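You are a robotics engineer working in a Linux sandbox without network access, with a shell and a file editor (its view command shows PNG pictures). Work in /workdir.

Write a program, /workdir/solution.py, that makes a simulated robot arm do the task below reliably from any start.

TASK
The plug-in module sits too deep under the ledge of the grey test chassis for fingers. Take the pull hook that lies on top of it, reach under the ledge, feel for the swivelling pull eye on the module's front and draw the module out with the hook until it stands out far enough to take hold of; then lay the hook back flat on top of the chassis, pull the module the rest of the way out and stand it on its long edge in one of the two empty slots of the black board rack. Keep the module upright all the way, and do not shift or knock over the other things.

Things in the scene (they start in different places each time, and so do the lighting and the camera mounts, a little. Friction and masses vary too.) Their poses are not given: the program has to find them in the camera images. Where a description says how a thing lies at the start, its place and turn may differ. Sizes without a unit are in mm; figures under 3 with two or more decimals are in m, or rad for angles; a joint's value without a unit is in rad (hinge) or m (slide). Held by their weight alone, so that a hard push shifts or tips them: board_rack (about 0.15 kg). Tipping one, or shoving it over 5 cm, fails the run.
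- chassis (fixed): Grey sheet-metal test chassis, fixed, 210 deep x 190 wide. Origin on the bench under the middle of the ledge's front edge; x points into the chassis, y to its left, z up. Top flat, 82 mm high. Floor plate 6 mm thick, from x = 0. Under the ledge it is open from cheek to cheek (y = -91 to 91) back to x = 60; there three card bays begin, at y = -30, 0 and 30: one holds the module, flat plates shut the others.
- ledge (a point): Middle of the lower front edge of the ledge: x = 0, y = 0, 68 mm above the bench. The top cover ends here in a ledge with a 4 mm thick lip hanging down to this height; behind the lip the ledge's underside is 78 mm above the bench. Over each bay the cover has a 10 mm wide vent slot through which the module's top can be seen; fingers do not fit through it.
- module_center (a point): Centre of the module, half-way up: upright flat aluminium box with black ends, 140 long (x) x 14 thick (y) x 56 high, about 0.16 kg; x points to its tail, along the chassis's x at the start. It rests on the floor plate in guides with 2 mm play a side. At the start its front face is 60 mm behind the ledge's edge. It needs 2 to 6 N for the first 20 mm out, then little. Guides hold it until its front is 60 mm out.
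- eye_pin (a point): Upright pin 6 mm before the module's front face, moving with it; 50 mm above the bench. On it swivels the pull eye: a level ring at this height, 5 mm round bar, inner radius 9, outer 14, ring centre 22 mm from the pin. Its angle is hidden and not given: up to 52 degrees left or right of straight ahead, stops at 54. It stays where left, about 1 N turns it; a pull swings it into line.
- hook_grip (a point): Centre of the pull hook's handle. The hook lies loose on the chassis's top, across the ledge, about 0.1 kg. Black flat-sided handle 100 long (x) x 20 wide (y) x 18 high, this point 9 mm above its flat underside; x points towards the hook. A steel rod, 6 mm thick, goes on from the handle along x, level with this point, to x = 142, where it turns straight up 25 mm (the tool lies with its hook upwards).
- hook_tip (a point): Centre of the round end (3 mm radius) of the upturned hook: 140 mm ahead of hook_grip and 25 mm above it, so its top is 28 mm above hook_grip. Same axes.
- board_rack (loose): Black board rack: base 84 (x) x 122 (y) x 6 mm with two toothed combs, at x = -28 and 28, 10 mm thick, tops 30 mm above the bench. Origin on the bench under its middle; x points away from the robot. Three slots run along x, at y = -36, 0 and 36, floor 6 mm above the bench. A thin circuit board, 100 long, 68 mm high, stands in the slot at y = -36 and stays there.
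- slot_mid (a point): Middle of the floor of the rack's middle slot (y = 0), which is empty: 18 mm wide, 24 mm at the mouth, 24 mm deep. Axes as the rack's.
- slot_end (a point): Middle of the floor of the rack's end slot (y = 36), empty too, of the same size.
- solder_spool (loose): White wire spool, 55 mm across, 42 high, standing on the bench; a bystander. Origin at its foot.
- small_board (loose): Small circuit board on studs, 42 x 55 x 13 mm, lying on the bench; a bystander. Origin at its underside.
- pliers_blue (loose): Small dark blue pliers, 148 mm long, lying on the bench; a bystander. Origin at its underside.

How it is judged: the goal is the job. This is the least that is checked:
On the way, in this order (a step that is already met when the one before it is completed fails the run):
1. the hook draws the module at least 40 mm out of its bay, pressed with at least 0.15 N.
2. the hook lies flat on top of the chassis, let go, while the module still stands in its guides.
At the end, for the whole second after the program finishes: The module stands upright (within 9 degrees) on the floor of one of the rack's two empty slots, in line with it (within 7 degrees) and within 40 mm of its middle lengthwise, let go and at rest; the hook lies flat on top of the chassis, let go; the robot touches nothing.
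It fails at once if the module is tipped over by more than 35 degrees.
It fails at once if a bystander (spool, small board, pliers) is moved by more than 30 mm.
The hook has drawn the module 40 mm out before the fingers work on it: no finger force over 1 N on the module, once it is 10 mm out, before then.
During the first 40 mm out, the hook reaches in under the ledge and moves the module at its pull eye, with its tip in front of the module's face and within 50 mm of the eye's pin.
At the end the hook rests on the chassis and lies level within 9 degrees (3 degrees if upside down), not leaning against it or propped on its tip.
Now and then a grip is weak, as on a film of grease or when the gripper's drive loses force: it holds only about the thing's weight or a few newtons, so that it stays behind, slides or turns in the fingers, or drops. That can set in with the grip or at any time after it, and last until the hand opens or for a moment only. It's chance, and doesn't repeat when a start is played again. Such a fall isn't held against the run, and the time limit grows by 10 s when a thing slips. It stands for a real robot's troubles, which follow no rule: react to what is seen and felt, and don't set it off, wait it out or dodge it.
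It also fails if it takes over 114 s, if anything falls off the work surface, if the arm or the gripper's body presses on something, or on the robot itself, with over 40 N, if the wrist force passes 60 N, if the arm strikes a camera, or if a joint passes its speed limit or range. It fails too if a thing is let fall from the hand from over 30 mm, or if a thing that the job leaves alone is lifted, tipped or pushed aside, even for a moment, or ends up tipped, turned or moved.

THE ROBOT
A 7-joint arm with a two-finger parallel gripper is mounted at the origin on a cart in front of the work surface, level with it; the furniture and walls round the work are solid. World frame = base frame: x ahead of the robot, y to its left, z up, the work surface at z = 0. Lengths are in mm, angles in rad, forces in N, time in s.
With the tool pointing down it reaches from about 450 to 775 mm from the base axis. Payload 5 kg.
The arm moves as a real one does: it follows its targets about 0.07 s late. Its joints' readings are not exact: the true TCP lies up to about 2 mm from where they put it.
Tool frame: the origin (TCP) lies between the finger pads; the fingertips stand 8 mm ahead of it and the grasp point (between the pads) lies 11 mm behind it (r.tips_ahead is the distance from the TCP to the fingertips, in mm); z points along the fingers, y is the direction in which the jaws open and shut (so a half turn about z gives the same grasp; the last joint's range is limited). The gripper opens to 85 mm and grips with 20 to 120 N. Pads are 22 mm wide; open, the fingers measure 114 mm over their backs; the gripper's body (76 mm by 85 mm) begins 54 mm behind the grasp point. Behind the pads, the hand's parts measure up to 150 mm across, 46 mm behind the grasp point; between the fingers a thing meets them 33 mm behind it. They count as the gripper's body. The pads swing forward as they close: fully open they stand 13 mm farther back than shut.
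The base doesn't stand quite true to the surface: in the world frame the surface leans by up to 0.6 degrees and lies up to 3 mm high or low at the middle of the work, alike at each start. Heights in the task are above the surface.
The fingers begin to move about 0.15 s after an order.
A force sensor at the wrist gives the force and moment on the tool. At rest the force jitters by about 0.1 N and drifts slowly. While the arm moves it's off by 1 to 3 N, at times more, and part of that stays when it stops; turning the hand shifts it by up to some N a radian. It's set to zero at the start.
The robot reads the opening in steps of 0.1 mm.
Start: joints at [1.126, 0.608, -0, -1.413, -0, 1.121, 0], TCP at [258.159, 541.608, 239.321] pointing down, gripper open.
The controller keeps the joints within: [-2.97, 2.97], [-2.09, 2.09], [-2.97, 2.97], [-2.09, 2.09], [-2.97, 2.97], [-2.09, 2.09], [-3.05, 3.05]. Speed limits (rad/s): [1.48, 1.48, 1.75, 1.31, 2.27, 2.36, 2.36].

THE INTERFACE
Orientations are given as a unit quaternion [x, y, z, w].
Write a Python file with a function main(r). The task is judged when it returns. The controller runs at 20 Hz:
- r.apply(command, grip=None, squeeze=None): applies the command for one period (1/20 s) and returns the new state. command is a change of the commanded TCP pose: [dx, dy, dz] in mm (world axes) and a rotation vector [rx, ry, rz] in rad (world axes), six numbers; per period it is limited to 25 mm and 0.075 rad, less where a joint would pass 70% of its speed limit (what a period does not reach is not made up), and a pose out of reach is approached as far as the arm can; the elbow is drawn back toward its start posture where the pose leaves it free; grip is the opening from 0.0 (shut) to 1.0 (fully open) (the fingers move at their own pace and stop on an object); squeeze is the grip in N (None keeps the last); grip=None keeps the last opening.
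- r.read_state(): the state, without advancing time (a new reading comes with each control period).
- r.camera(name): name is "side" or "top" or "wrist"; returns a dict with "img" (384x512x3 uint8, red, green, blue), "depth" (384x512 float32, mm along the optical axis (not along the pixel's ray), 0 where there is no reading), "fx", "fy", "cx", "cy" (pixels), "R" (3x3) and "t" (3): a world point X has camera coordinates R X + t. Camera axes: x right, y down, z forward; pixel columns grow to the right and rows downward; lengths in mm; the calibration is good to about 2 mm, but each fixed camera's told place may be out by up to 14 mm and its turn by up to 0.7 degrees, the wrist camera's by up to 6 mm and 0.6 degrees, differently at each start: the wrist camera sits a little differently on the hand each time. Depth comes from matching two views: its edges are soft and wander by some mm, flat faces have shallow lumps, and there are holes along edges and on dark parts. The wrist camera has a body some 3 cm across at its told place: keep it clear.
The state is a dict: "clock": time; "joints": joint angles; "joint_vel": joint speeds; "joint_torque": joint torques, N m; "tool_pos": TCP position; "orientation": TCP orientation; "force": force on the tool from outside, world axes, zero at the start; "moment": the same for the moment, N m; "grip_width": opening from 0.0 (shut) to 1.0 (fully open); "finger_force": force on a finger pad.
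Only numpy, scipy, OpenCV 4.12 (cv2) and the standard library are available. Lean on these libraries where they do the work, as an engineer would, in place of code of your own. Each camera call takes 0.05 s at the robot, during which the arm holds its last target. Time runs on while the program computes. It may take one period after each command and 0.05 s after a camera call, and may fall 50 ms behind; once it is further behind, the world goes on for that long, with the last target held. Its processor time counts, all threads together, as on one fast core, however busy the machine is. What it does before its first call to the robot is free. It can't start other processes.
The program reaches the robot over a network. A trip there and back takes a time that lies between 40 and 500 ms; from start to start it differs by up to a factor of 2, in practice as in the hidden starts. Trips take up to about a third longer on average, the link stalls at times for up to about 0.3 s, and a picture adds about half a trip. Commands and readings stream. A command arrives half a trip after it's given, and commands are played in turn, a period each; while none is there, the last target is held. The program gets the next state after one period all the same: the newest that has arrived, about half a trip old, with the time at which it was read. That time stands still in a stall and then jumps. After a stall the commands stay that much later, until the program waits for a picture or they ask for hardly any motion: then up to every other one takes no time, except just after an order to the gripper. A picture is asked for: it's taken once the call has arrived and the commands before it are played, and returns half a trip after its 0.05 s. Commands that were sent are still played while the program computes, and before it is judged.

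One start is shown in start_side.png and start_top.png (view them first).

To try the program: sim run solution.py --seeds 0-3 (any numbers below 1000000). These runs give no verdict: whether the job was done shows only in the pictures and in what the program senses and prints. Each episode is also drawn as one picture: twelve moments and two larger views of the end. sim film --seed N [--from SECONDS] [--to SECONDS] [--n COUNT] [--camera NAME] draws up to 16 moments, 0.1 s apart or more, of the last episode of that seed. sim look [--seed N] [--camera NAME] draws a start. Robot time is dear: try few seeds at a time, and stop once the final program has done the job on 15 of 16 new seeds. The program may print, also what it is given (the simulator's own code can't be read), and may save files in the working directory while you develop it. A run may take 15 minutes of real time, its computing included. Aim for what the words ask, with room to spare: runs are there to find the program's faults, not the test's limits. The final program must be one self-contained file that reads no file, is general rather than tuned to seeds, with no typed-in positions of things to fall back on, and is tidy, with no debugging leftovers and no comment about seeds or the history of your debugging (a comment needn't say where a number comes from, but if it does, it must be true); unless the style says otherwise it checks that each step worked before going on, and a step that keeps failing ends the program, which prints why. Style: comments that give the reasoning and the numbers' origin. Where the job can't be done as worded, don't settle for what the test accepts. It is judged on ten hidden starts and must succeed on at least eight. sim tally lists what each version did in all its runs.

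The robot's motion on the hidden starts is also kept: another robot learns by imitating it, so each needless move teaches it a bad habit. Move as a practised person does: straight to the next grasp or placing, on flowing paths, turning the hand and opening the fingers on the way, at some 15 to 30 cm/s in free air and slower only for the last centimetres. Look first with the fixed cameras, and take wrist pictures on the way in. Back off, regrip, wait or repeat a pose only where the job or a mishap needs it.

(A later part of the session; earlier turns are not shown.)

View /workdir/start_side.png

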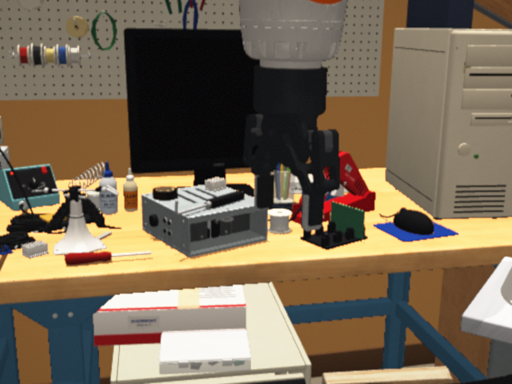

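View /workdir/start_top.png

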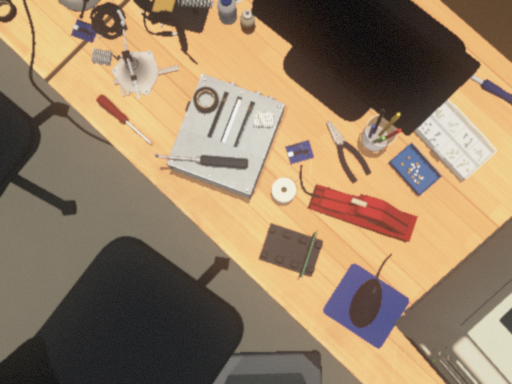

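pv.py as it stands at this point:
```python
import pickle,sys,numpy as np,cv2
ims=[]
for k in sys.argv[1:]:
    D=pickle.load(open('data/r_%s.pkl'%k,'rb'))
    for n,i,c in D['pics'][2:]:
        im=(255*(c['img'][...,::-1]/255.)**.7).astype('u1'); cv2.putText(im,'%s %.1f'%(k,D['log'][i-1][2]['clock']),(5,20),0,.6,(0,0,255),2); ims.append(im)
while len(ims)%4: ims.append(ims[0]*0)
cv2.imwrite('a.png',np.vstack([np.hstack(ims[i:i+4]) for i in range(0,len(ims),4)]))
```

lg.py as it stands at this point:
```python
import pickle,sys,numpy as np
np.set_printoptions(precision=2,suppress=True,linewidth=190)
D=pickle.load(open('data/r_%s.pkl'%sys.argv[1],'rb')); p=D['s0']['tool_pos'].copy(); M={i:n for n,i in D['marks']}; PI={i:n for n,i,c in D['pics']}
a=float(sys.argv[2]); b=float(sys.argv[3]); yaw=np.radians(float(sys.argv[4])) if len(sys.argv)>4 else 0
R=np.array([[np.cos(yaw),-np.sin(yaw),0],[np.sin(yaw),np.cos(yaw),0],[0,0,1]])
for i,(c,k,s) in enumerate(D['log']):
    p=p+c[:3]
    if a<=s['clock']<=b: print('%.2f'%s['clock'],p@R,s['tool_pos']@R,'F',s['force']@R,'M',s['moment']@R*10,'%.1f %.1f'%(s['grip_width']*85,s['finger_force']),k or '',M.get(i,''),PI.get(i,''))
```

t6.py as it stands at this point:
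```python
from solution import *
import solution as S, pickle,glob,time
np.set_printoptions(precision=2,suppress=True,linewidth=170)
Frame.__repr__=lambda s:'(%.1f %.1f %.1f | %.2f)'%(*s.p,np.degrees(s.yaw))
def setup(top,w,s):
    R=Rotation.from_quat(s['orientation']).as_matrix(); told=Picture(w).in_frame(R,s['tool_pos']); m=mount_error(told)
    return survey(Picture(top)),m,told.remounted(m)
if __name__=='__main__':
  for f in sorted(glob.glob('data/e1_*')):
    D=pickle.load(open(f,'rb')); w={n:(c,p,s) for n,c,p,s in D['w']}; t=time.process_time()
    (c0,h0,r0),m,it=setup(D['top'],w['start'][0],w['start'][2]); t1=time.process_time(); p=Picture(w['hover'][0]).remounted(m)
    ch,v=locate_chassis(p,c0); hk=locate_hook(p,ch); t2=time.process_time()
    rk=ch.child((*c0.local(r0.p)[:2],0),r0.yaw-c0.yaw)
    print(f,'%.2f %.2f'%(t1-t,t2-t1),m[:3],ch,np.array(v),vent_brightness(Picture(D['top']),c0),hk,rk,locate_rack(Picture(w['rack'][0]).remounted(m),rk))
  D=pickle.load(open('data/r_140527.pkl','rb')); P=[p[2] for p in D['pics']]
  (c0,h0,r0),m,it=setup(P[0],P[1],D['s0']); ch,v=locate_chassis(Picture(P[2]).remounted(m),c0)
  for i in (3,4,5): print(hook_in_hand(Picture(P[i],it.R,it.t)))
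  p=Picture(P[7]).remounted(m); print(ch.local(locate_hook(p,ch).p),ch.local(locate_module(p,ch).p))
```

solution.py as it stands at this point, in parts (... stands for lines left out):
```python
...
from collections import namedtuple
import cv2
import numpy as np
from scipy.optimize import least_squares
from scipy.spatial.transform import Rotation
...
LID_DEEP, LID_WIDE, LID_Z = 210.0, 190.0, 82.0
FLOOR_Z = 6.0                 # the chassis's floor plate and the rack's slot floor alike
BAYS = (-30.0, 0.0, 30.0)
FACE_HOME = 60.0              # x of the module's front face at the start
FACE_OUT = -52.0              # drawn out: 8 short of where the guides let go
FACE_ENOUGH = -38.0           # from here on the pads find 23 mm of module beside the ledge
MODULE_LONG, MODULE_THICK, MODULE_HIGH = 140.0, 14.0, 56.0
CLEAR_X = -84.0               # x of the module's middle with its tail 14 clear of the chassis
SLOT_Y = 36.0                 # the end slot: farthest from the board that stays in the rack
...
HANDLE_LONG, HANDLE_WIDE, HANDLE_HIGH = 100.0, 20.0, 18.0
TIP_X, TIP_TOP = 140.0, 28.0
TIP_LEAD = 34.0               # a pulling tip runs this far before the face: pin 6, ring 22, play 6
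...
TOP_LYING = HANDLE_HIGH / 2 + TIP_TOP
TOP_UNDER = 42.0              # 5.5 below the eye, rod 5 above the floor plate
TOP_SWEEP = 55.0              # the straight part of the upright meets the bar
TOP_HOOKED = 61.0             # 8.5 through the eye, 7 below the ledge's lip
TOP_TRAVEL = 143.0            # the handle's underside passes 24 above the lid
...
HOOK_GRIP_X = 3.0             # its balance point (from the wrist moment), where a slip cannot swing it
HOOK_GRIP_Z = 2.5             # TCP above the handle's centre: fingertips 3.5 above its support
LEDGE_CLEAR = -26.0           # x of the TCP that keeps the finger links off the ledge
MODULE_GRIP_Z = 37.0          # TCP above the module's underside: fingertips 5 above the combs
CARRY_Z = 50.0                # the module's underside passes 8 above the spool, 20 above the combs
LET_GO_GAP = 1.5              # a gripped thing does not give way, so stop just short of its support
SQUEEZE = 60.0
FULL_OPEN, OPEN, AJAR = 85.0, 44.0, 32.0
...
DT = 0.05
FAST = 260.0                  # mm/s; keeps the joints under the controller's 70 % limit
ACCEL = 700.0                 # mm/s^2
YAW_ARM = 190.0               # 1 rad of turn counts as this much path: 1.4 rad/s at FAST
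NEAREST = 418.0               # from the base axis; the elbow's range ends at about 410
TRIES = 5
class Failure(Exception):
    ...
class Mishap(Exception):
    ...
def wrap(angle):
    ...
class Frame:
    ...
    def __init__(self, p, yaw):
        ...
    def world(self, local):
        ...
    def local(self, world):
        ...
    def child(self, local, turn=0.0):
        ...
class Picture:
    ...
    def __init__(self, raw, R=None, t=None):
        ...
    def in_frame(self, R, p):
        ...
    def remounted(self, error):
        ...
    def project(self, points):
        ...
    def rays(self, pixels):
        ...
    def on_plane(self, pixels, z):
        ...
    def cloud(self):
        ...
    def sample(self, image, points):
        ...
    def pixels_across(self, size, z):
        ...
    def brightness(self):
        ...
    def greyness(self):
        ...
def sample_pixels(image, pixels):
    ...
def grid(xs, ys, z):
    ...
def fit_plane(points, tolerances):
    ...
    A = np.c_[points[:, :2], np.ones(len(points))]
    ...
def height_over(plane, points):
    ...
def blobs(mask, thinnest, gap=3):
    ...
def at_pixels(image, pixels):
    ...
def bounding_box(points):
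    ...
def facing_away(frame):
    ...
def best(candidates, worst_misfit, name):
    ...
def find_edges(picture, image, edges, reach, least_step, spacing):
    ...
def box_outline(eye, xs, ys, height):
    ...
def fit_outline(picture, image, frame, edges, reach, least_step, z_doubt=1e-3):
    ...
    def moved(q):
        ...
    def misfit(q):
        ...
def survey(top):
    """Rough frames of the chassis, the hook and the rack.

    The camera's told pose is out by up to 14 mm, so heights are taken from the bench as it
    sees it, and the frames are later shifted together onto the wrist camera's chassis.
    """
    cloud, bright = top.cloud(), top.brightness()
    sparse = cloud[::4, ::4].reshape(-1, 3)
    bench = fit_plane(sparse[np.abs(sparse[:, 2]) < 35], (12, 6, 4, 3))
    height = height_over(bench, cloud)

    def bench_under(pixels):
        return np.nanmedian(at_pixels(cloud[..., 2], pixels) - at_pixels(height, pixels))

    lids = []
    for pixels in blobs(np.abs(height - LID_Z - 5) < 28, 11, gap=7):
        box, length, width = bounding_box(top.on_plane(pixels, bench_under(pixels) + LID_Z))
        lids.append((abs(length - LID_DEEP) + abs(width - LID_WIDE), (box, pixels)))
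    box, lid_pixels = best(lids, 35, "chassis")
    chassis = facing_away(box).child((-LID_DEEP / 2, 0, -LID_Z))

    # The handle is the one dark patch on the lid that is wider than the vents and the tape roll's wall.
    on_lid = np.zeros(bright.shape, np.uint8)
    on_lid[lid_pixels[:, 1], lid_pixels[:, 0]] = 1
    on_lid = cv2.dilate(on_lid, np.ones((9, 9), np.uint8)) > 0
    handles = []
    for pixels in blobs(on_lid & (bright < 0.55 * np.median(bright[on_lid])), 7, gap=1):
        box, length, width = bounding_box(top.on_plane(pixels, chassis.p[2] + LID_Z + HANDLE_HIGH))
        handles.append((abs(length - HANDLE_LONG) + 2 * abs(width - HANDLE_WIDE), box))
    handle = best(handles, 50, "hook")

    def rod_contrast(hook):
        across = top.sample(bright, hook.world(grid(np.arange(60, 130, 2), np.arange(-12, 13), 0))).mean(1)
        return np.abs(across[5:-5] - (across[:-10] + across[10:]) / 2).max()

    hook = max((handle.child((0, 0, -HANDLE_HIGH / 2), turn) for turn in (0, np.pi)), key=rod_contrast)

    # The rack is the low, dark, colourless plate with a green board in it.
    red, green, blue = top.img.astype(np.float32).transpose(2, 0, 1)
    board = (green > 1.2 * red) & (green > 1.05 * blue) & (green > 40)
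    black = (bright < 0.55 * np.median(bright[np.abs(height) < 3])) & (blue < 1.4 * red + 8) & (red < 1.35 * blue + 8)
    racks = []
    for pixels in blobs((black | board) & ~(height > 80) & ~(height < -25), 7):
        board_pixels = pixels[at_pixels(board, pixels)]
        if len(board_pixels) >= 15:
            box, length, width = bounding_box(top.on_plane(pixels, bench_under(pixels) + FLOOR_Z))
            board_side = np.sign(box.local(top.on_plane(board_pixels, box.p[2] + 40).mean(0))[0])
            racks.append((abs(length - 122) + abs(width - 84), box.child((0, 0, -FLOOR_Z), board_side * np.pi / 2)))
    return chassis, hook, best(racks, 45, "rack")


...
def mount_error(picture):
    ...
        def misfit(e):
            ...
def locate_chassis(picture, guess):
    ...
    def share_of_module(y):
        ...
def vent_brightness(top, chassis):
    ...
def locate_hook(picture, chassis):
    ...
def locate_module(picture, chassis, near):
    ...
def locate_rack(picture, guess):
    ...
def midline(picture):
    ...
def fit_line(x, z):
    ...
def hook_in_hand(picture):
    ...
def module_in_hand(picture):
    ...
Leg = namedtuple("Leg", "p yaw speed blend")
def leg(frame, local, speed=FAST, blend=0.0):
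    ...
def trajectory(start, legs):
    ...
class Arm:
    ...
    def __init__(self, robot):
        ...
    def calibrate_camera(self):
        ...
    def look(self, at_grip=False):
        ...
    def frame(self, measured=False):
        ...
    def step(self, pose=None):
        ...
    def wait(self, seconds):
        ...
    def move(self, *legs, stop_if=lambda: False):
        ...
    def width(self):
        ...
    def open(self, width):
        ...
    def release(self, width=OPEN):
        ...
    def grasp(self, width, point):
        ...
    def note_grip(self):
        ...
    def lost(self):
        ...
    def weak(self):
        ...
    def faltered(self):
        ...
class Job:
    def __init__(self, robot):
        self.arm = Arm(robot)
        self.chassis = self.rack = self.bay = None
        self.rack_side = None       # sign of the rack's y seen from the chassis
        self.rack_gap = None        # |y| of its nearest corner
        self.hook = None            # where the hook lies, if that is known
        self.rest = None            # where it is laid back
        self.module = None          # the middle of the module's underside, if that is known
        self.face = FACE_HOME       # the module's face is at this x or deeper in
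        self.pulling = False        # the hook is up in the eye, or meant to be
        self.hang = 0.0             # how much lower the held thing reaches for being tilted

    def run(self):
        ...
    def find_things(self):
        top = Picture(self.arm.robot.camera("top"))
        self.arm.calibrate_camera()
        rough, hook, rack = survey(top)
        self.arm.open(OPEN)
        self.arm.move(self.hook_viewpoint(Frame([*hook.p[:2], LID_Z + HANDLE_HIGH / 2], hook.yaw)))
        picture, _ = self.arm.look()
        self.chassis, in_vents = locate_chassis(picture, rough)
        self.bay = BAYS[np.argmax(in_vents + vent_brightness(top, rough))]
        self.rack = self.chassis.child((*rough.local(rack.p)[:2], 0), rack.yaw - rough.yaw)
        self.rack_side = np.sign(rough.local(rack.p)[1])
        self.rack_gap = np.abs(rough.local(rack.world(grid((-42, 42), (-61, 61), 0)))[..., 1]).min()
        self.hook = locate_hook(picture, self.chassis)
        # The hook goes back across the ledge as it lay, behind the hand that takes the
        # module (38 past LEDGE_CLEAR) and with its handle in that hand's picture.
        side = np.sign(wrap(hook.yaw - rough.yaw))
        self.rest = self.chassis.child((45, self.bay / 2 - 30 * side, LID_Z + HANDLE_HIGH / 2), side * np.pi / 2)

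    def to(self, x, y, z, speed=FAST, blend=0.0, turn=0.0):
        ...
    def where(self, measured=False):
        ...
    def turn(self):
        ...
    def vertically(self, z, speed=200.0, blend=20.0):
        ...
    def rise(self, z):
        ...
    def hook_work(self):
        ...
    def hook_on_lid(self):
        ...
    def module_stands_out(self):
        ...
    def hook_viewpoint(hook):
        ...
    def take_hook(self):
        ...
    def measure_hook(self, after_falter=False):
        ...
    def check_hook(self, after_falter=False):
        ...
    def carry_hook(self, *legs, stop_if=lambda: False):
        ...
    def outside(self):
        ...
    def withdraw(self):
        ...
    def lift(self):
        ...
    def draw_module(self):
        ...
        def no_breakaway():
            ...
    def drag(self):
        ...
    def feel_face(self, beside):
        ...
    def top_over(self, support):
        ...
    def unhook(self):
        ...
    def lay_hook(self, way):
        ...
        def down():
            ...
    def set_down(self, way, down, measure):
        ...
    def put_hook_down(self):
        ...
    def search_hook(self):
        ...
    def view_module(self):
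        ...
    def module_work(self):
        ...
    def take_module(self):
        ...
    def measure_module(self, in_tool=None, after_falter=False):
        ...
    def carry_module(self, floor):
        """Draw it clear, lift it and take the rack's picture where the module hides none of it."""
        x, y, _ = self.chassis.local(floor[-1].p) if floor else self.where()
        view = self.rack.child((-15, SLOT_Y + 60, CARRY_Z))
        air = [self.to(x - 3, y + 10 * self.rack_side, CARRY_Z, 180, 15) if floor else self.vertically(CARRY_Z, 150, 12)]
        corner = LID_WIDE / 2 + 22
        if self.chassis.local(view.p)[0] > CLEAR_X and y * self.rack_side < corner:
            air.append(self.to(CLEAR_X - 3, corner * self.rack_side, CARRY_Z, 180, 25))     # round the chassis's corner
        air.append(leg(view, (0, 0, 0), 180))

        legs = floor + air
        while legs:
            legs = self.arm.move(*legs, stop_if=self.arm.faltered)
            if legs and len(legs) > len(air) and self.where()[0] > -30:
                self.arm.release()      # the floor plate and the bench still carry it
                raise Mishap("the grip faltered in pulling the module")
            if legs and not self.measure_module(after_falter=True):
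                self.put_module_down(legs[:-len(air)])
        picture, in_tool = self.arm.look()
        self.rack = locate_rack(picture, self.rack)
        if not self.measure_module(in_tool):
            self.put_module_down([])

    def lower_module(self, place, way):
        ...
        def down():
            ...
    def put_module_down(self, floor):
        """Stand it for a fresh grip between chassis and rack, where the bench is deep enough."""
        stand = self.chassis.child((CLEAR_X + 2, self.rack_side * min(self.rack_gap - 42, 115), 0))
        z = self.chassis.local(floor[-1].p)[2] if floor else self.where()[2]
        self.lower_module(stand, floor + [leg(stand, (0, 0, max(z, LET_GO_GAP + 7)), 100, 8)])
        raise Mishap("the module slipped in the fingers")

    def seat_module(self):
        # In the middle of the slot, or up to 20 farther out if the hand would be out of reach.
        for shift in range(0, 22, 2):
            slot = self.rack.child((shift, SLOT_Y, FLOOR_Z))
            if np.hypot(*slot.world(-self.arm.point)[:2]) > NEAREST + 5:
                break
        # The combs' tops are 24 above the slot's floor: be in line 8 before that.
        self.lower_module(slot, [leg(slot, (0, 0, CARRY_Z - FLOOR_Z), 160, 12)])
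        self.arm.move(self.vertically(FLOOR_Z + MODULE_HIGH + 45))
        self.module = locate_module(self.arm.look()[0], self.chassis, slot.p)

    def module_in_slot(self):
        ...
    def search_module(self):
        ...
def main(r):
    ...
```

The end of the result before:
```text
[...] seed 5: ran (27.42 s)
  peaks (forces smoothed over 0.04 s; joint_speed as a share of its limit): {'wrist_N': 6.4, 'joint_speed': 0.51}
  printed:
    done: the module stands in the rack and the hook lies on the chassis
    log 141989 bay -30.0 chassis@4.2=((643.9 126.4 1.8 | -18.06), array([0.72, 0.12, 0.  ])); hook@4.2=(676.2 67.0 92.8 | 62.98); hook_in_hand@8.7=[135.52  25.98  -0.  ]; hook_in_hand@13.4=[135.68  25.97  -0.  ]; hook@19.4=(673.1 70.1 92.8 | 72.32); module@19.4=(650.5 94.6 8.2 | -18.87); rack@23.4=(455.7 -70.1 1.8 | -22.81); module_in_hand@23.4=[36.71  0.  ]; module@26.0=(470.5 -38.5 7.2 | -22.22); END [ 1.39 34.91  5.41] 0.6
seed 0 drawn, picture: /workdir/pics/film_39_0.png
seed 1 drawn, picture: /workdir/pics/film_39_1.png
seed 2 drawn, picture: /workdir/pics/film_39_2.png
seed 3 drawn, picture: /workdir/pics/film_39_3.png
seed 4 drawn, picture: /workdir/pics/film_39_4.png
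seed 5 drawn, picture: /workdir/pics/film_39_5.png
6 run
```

```bash
cd /workdir; python3 pv.py 138746 141989; python3 lg.py 138746 18.4 26 -33.5 | awk 'NR%2==0 || /[a-z]{2}/'| cut -c1-170; sim film --seed 4 --from 4 --to 20 --n 16 --camera side
```

View /workdir/a.png

View /workdir/pics/film_39_4.png

```text
18.41 [434.1  465.65 133.45] [434.1  465.65 134.24] F [0.43 0.41 0.01] M [ 0.19 -0.06 -0.04] 44.0 0.0  take_module wrist
18.46 [434.1  465.65 131.15] [434.09 465.65 134.23] F [ 0.36  0.42 -0.11] M [ 0.22 -0.08  0.03] 44.0 0.0   
18.56 [434.1  465.65 121.92] [434.1  465.65 134.23] F [ 0.45  0.43 -0.16] M [ 0.11 -0.09 -0.02] 44.0 0.0   
18.66 [434.1  465.65 106.54] [434.14 465.73 133.26] F [-0.2   0.47  1.  ] M [ 0.07 -0.02 -0.  ] 44.0 0.0   
18.76 [434.1  465.65  86.32] [434.22 465.78 127.35] F [-0.24  0.83  1.97] M [ 0.19  0.09 -0.11] 44.0 0.0   
18.86 [434.1  465.65  69.29] [434.24 465.78 115.15] F [-0.24 -0.24  1.07] M [0.16 0.   0.02] 44.0 0.0   
18.95 [434.1  465.65  57.44] [434.24 465.79  98.81] F [0.67 0.28 0.66] M [ 0.21 -0.1  -0.02] 44.0 0.0   
19.06 [434.1  465.65  48.31] [434.07 465.62  77.73] F [-0.3   0.65 -1.54] M [ 0.19  0.12 -0.1 ] 44.0 0.0   
19.16 [434.1  465.65  45.23] [434.03 465.59  64.29] F [ 0.62  1.35 -0.52] M [ 0.34  0.02 -0.06] 44.0 0.0   
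19.21 [434.1  465.65  45.23] [434.07 465.6   58.6 ] F [-0.25  0.06  0.1 ] M [ 0.19  0.03 -0.07] 44.0 0.0 {'grip': 0.0, 'squeeze': 60.0}  
19.26 [434.1  465.65  45.23] [434.06 465.6   53.37] F [-0.04 -0.16 -1.51] M [ 0.14  0.04 -0.06] 44.0 0.0   
19.36 [434.1  465.65  45.23] [433.97 465.52  46.53] F [-0.45  0.61 -0.93] M [ 0.12  0.09 -0.1 ] 44.0 0.0   
19.46 [434.1  465.65  45.23] [434.01 465.56  45.1 ] F [-0.35  0.73 -0.03] M [ 0.13  0.12 -0.06] 44.0 0.0   
19.55 [434.1  465.65  45.23] [434.09 465.64  45.19] F [-0.08  0.8   0.16] M [ 0.2   0.06 -0.09] 39.3 0.0   
19.65 [434.1  465.65  45.23] [434.1  465.65  45.22] F [-0.12  0.88  0.29] M [ 0.18  0.1  -0.13] 24.6 0.0   
19.76 [434.1  465.65  45.23] [434.14 465.67  45.27] F [-0.12  0.21  2.03] M [-0.84 -0.46 -0.19] 12.9 62.1   
19.86 [433.27 465.48  45.24] [434.15 465.66  45.28] F [-0.21  0.41  1.94] M [-0.5  -0.4  -0.18] 12.9 62.1  carry_module 
19.96 [426.67 464.1   45.35] [434.15 465.66  45.29] F [-0.21  0.34  1.97] M [-0.5  -0.46 -0.25] 12.9 62.1   
20.06 [414.69 461.59  45.56] [434.09 465.65  45.29] F [1.15 0.89 1.32] M [ 0.83 -1.69  0.01] 12.9 62.0   
20.16 [402.2  458.97  45.77] [431.24 465.    45.28] F [2.26 1.4  0.56] M [ 0.74 -1.5  -0.14] 12.9 61.9   
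20.26 [390.23 454.2   45.95] [422.2  463.05  45.36] F [ 0.97  1.36 -1.78] M [ 0.21 -0.01 -0.05] 12.9 61.7   
20.34 [378.84 444.16  46.07] [411.86 460.93  45.51] F [-0.32 -0.01 -0.9 ] M [ 0.03  0.76 -0.13] 12.9 61.7   
20.44 [367.26 433.54  46.18] [399.36 458.13  45.74] F [ 0.79  2.29 -2.03] M [ 0.93  0.67 -0.13] 12.9 61.7   
20.55 [355.69 422.93  46.3 ] [386.61 451.27  45.91] F [ 0.69  1.31 -1.93] M [0.65 0.65 0.01] 12.9 61.6   
20.66 [346.65 414.64  46.39] [374.21 439.98  46.03] F [-0.75  1.02 -1.28] M [ 0.13  0.7  -0.15] 12.9 61.7   
20.76 [342.65 410.34  49.25] [362.66 429.32  46.17] F [ 0.41 -0.06 -2.59] M [0.16 0.62 0.01] 12.9 61.7   
20.85 [342.05 407.76  58.33] [352.51 420.02  46.26] F [-0.92 -1.23 -1.63] M [-0.65  1.43  0.04] 12.9 61.7   
20.96 [341.74 404.12  73.3 ] [344.58 412.6   47.09] F [-1.57  0.01 -2.98] M [-0.48  1.68 -0.13] 12.9 61.6   
21.06 [342.02 399.07  84.09] [342.08 409.13  52.22] F [-0.93  0.37 -3.78] M [-0.12  1.23 -0.01] 12.9 61.6   
21.16 [343.58 390.    88.85] [341.77 406.19  63.84] F [-0.28  0.58 -2.69] M [ 0.27  0.58 -0.05] 12.9 61.6   
21.26 [346.69 375.07  89.23] [341.75 402.44  77.99] F [-1.35  1.94 -0.15] M [ 0.75  0.81 -0.08] 12.9 61.6   
21.36 [350.31 357.77  89.23] [342.56 396.    86.38] F [-1.24  2.35 -0.54] M [ 1.05  0.88 -0.08] 12.9 61.6   
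21.46 [354.4  342.84  89.23] [344.71 384.74  89.14] F [-0.13  3.13 -1.31] M [ 1.35  1.   -0.1 ] 12.9 61.6   
21.55 [359.66 334.49  89.23] [347.78 369.76  89.22] F [-1.16  0.62 -1.82] M [ 0.16  0.76 -0.05] 12.9 61.6   
21.65 [366.74 331.32  89.23] [351.49 352.64  89.18] F [ 0.1   0.31 -1.34] M [-0.78  0.85 -0.01] 12.9 61.7   
21.75 [374.92 332.22  89.23] [355.95 339.77  89.19] F [-1.26 -1.19 -2.14] M [-0.92  0.96 -0.07] 12.9 61.7   
21.86 [380.   332.88  89.23] [362.25 332.7   89.2 ] F [-2.09 -0.42 -2.51] M [-0.66  1.14 -0.03] 12.9 61.6   
21.96 [381.7  333.1   89.23] [370.06 331.56  89.2 ] F [-0.6   0.5  -0.79] M [ 0.13  0.64 -0.1 ] 12.9 61.6   
22.35 [381.92 332.3   89.24] [381.66 333.05  89.17] F [-0.11  1.13 -1.83] M [ 0.39  0.76 -0.09] 12.9 61.5  seat_module wrist
22.40 [382.58 329.89  89.27] [381.65 333.06  89.17] F [-0.23  1.06 -1.64] M [ 0.33  0.76 -0.15] 12.9 61.5   
22.50 [385.21 320.25  89.38] [381.65 333.06  89.18] F [-0.18  1.14 -1.67] M [ 0.33  0.76 -0.05] 12.9 61.5   
22.59 [389.21 305.59  89.55] [381.85 332.24  89.18] F [-0.42  2.43 -2.3 ] M [ 1.22  1.04 -0.12] 12.9 61.5   
22.70 [393.31 290.55  89.73] [383.57 325.87  89.25] F [-0.04  1.98 -1.6 ] M [1.32 0.81 0.01] 12.9 61.5   
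22.79 [396.71 278.08  89.48] [386.65 314.67  89.38] F [-1.56  1.43 -1.03] M [ 0.68  0.81 -0.03] 12.9 61.5   
22.90 [398.4  271.89  85.12] [391.12 298.4   89.58] F [ 0.8   0.83 -1.75] M [ 0.38  0.65 -0.1 ] 12.9 61.5   
22.99 [398.82 270.34  76.71] [394.76 285.11  89.7 ] F [ 0.05 -0.57 -1.33] M [-0.57  0.42 -0.11] 12.9 61.5   
23.10 [398.82 270.34  67.93] [397.73 274.62  87.73] F [-0.05 -0.36 -0.82] M [-0.48  0.46 -0.2 ] 12.9 61.5   
23.20 [398.82 270.34  59.14] [398.85 270.76  81.27] F [-0.37  0.46 -1.31] M [-0.51  0.64 -0.03] 12.9 61.5   
23.30 [398.82 270.34  53.42] [399.02 270.38  72.67] F [-2.47  0.48  7.88] M [-1.13 -5.2  -0.77] 12.9 62.9   
23.39 [398.82 270.34  50.01] [398.99 270.43  64.86] F [-1.56  0.09  7.29] M [-0.77 -5.55 -0.53] 12.9 63.2   
23.49 [398.82 270.34  47.47] [399.02 270.48  57.2 ] F [-1.78  0.25  6.36] M [-0.39 -6.43 -0.43] 12.9 63.6   
23.55 [398.82 270.34  47.47] [398.93 270.43  54.07] F [-2.17  0.65  5.92] M [-0.33 -5.81 -0.32] 12.9 63.8 {'grip': 0.3764705882352941}  
23.59 [398.82 270.34  47.47] [398.94 270.43  52.48] F [-1.88  0.25  5.98] M [-0.01 -5.06 -0.21] 12.9 63.8   
23.69 [398.82 270.34  47.47] [398.99 270.46  49.13] F [-1.96 -0.03  5.66] M [-0.21 -4.66 -0.27] 12.9 64.0   
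23.80 [398.82 270.34  48.35] [398.93 270.43  47.59] F [-2.12 -0.1   6.93] M [-0.49 -5.11 -0.41] 12.9 64.1   
23.90 [398.82 270.34  55.2 ] [398.87 270.38  47.52] F [0.   0.51 0.  ] M [ 0.08  0.12 -0.04] 18.8 0.0   
24.00 [398.82 270.34  68.95] [398.78 270.31  47.56] F [-0.19  0.42 -0.31] M [ 0.16  0.19 -0.15] 31.6 0.0   
24.10 [398.82 270.34  87.75] [398.7  270.26  50.52] F [ 0.39  1.03 -1.41] M [ 0.17  0.14 -0.07] 32.0 0.0   
24.20 [398.82 270.34 101.5 ] [398.65 270.26  60.04] F [ 0.19  1.16 -2.11] M [0.3  0.02 0.03] 32.0 0.0   
24.30 [398.82 270.34 108.35] [398.71 270.28  76.27] F [ 0.16  0.65 -0.54] M [ 0.22  0.02 -0.06] 32.0 0.0   
picture: /workdir/pics/part_0_4.png
```

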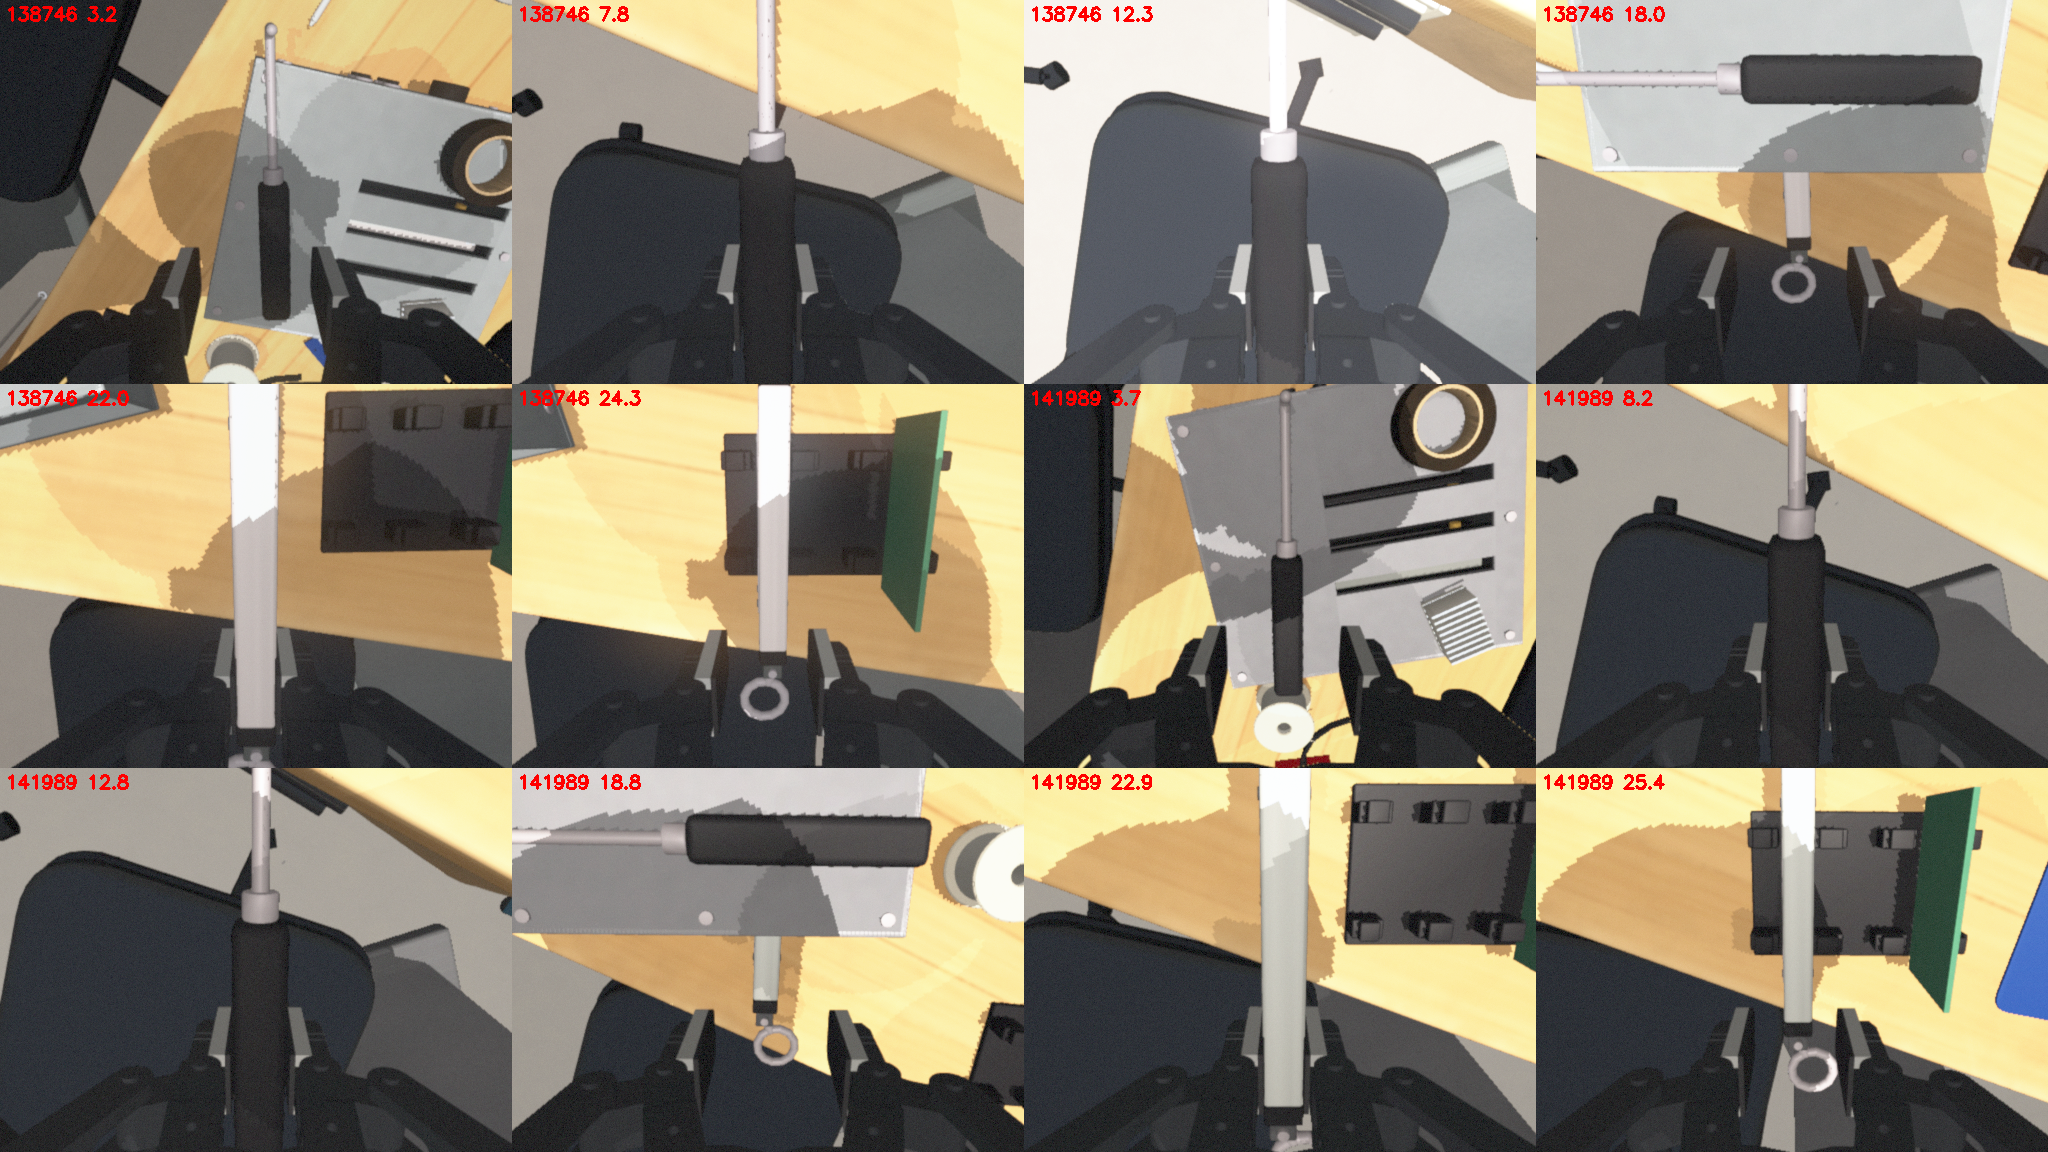

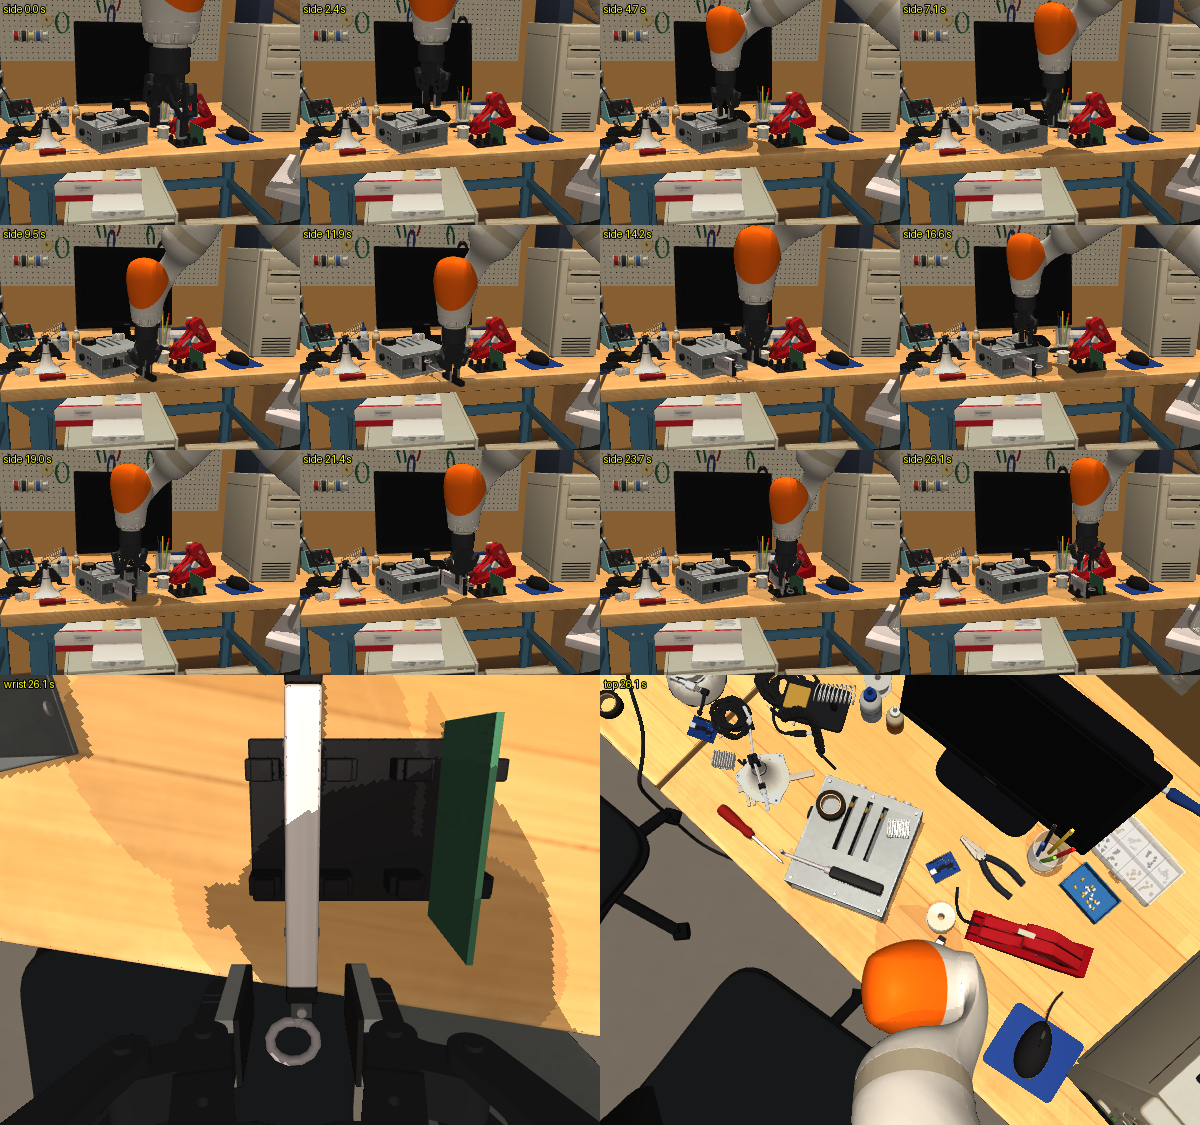

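```bash
cd /workdir; python3 - <<'E'
s=open('solution.py').read()
def rep(a,b):
    global s
    assert s.count(a)==1,(s.count(a),a); s=s.replace(a,b)
rep('"""Rough frames of the chassis, the hook and the rack.\n','"""Rough frames of the chassis, the hook and the rack, and points on all that stands on the bench.\n')
rep('return chassis, hook, best(racks, 45, "rack")','return chassis, hook, best(racks, 45, "rack"), cloud[height > 14]')
rep("rough, hook, rack = survey(top)","rough, hook, rack, standing = survey(top)")
rep("        self.rack_side = np.sign(","        self.standing = self.chassis.world(rough.local(standing))\n        self.rack_side = np.sign(")
rep("        self.rack_side = None ","        self.standing = None        # points on the things that stood on the bench at the start\n        self.rack_side = None ")
a=s.index("    def seat_module"); b=s.index("        # The combs' tops are 24 above")
s=s[:a]+'''    def choose_slot(self):
        """The middle of the end slot, shifted lengthwise if the arm's reach or a bystander asks for it."""
        # The module overhangs the rack by 28, and the spool can stand just there.  The top
        # camera's soft edges call for 6 to spare at the sides and 10 at the end.
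        x, y, _ = self.rack.local(self.standing).T
        in_line = x[(x > 50) & (np.abs(y - SLOT_Y) < MODULE_THICK / 2 + 6)]
        farthest = in_line.min(initial=np.inf) - 10 - MODULE_LONG / 2
        for shift in sorted(range(-26, 27, 2), key=abs):
            slot = self.rack.child((shift, SLOT_Y, FLOOR_Z))
            if shift < farthest and np.hypot(*slot.world(-self.arm.point)[:2]) > NEAREST + 2:
                return slot
        return self.rack.child((np.clip(farthest, -26, 26), SLOT_Y, FLOOR_Z))

    def seat_module(self):
        slot = self.choose_slot()
'''+s[b:]
rep("SLOT_Y + 60, CARRY_Z","SLOT_Y + 54, CARRY_Z")
open('solution.py','w').write(s)
E
sed -i 's/return survey(Picture(top)),m/return survey(Picture(top)),m/' t6.py
cat > t9.py <<'E'
from t6 import *
for f in sorted(glob.glob('data/r_*')):
    D=pickle.load(open(f,'rb')); P=[p[2] for p in D['pics']]
    (c0,h0,r0,st),m,it=setup(P[0],P[1],D['s0']); ch,v=locate_chassis(Picture(P[2]).remounted(m),c0)
    rk=ch.child((*c0.local(r0.p)[:2],0),r0.yaw-c0.yaw); i=[k for n,k in D['marks'] if n=='seat_module'][0]
    rk=locate_rack(Picture([p[2] for p in D['pics'] if p[1]==i][0]).remounted(m),rk)
    x,y,z=rk.local(ch.world(c0.local(st))).T
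    print(f,[np.sort(x[(x>50)&(abs(y-36)<w)])[:3] for w in (7,13)])
E
python3 t9.py
```

```text
data/r_138746.pkl [array([70.82, 71.82, 73.14]), array([65.93, 67.22, 68.47])]
data/r_139440.pkl [array([92.13, 94.74, 94.75]), array([92.13, 92.28, 92.64])]
data/r_140527.pkl [array([92.37, 94.8 , 96.86]), array([86.18, 87.91, 88.79])]
data/r_141989.pkl [array([153.05, 155.21, 312.1 ]), array([149.99, 150.78, 151.76])]
data/r_142530.pkl [array([114.42, 114.9 , 116.59]), array([114.42, 114.9 , 115.9 ])]
data/r_143213.pkl [array([304.79, 307.87, 308.37]), array([122.52, 129.23, 145.69])]
```

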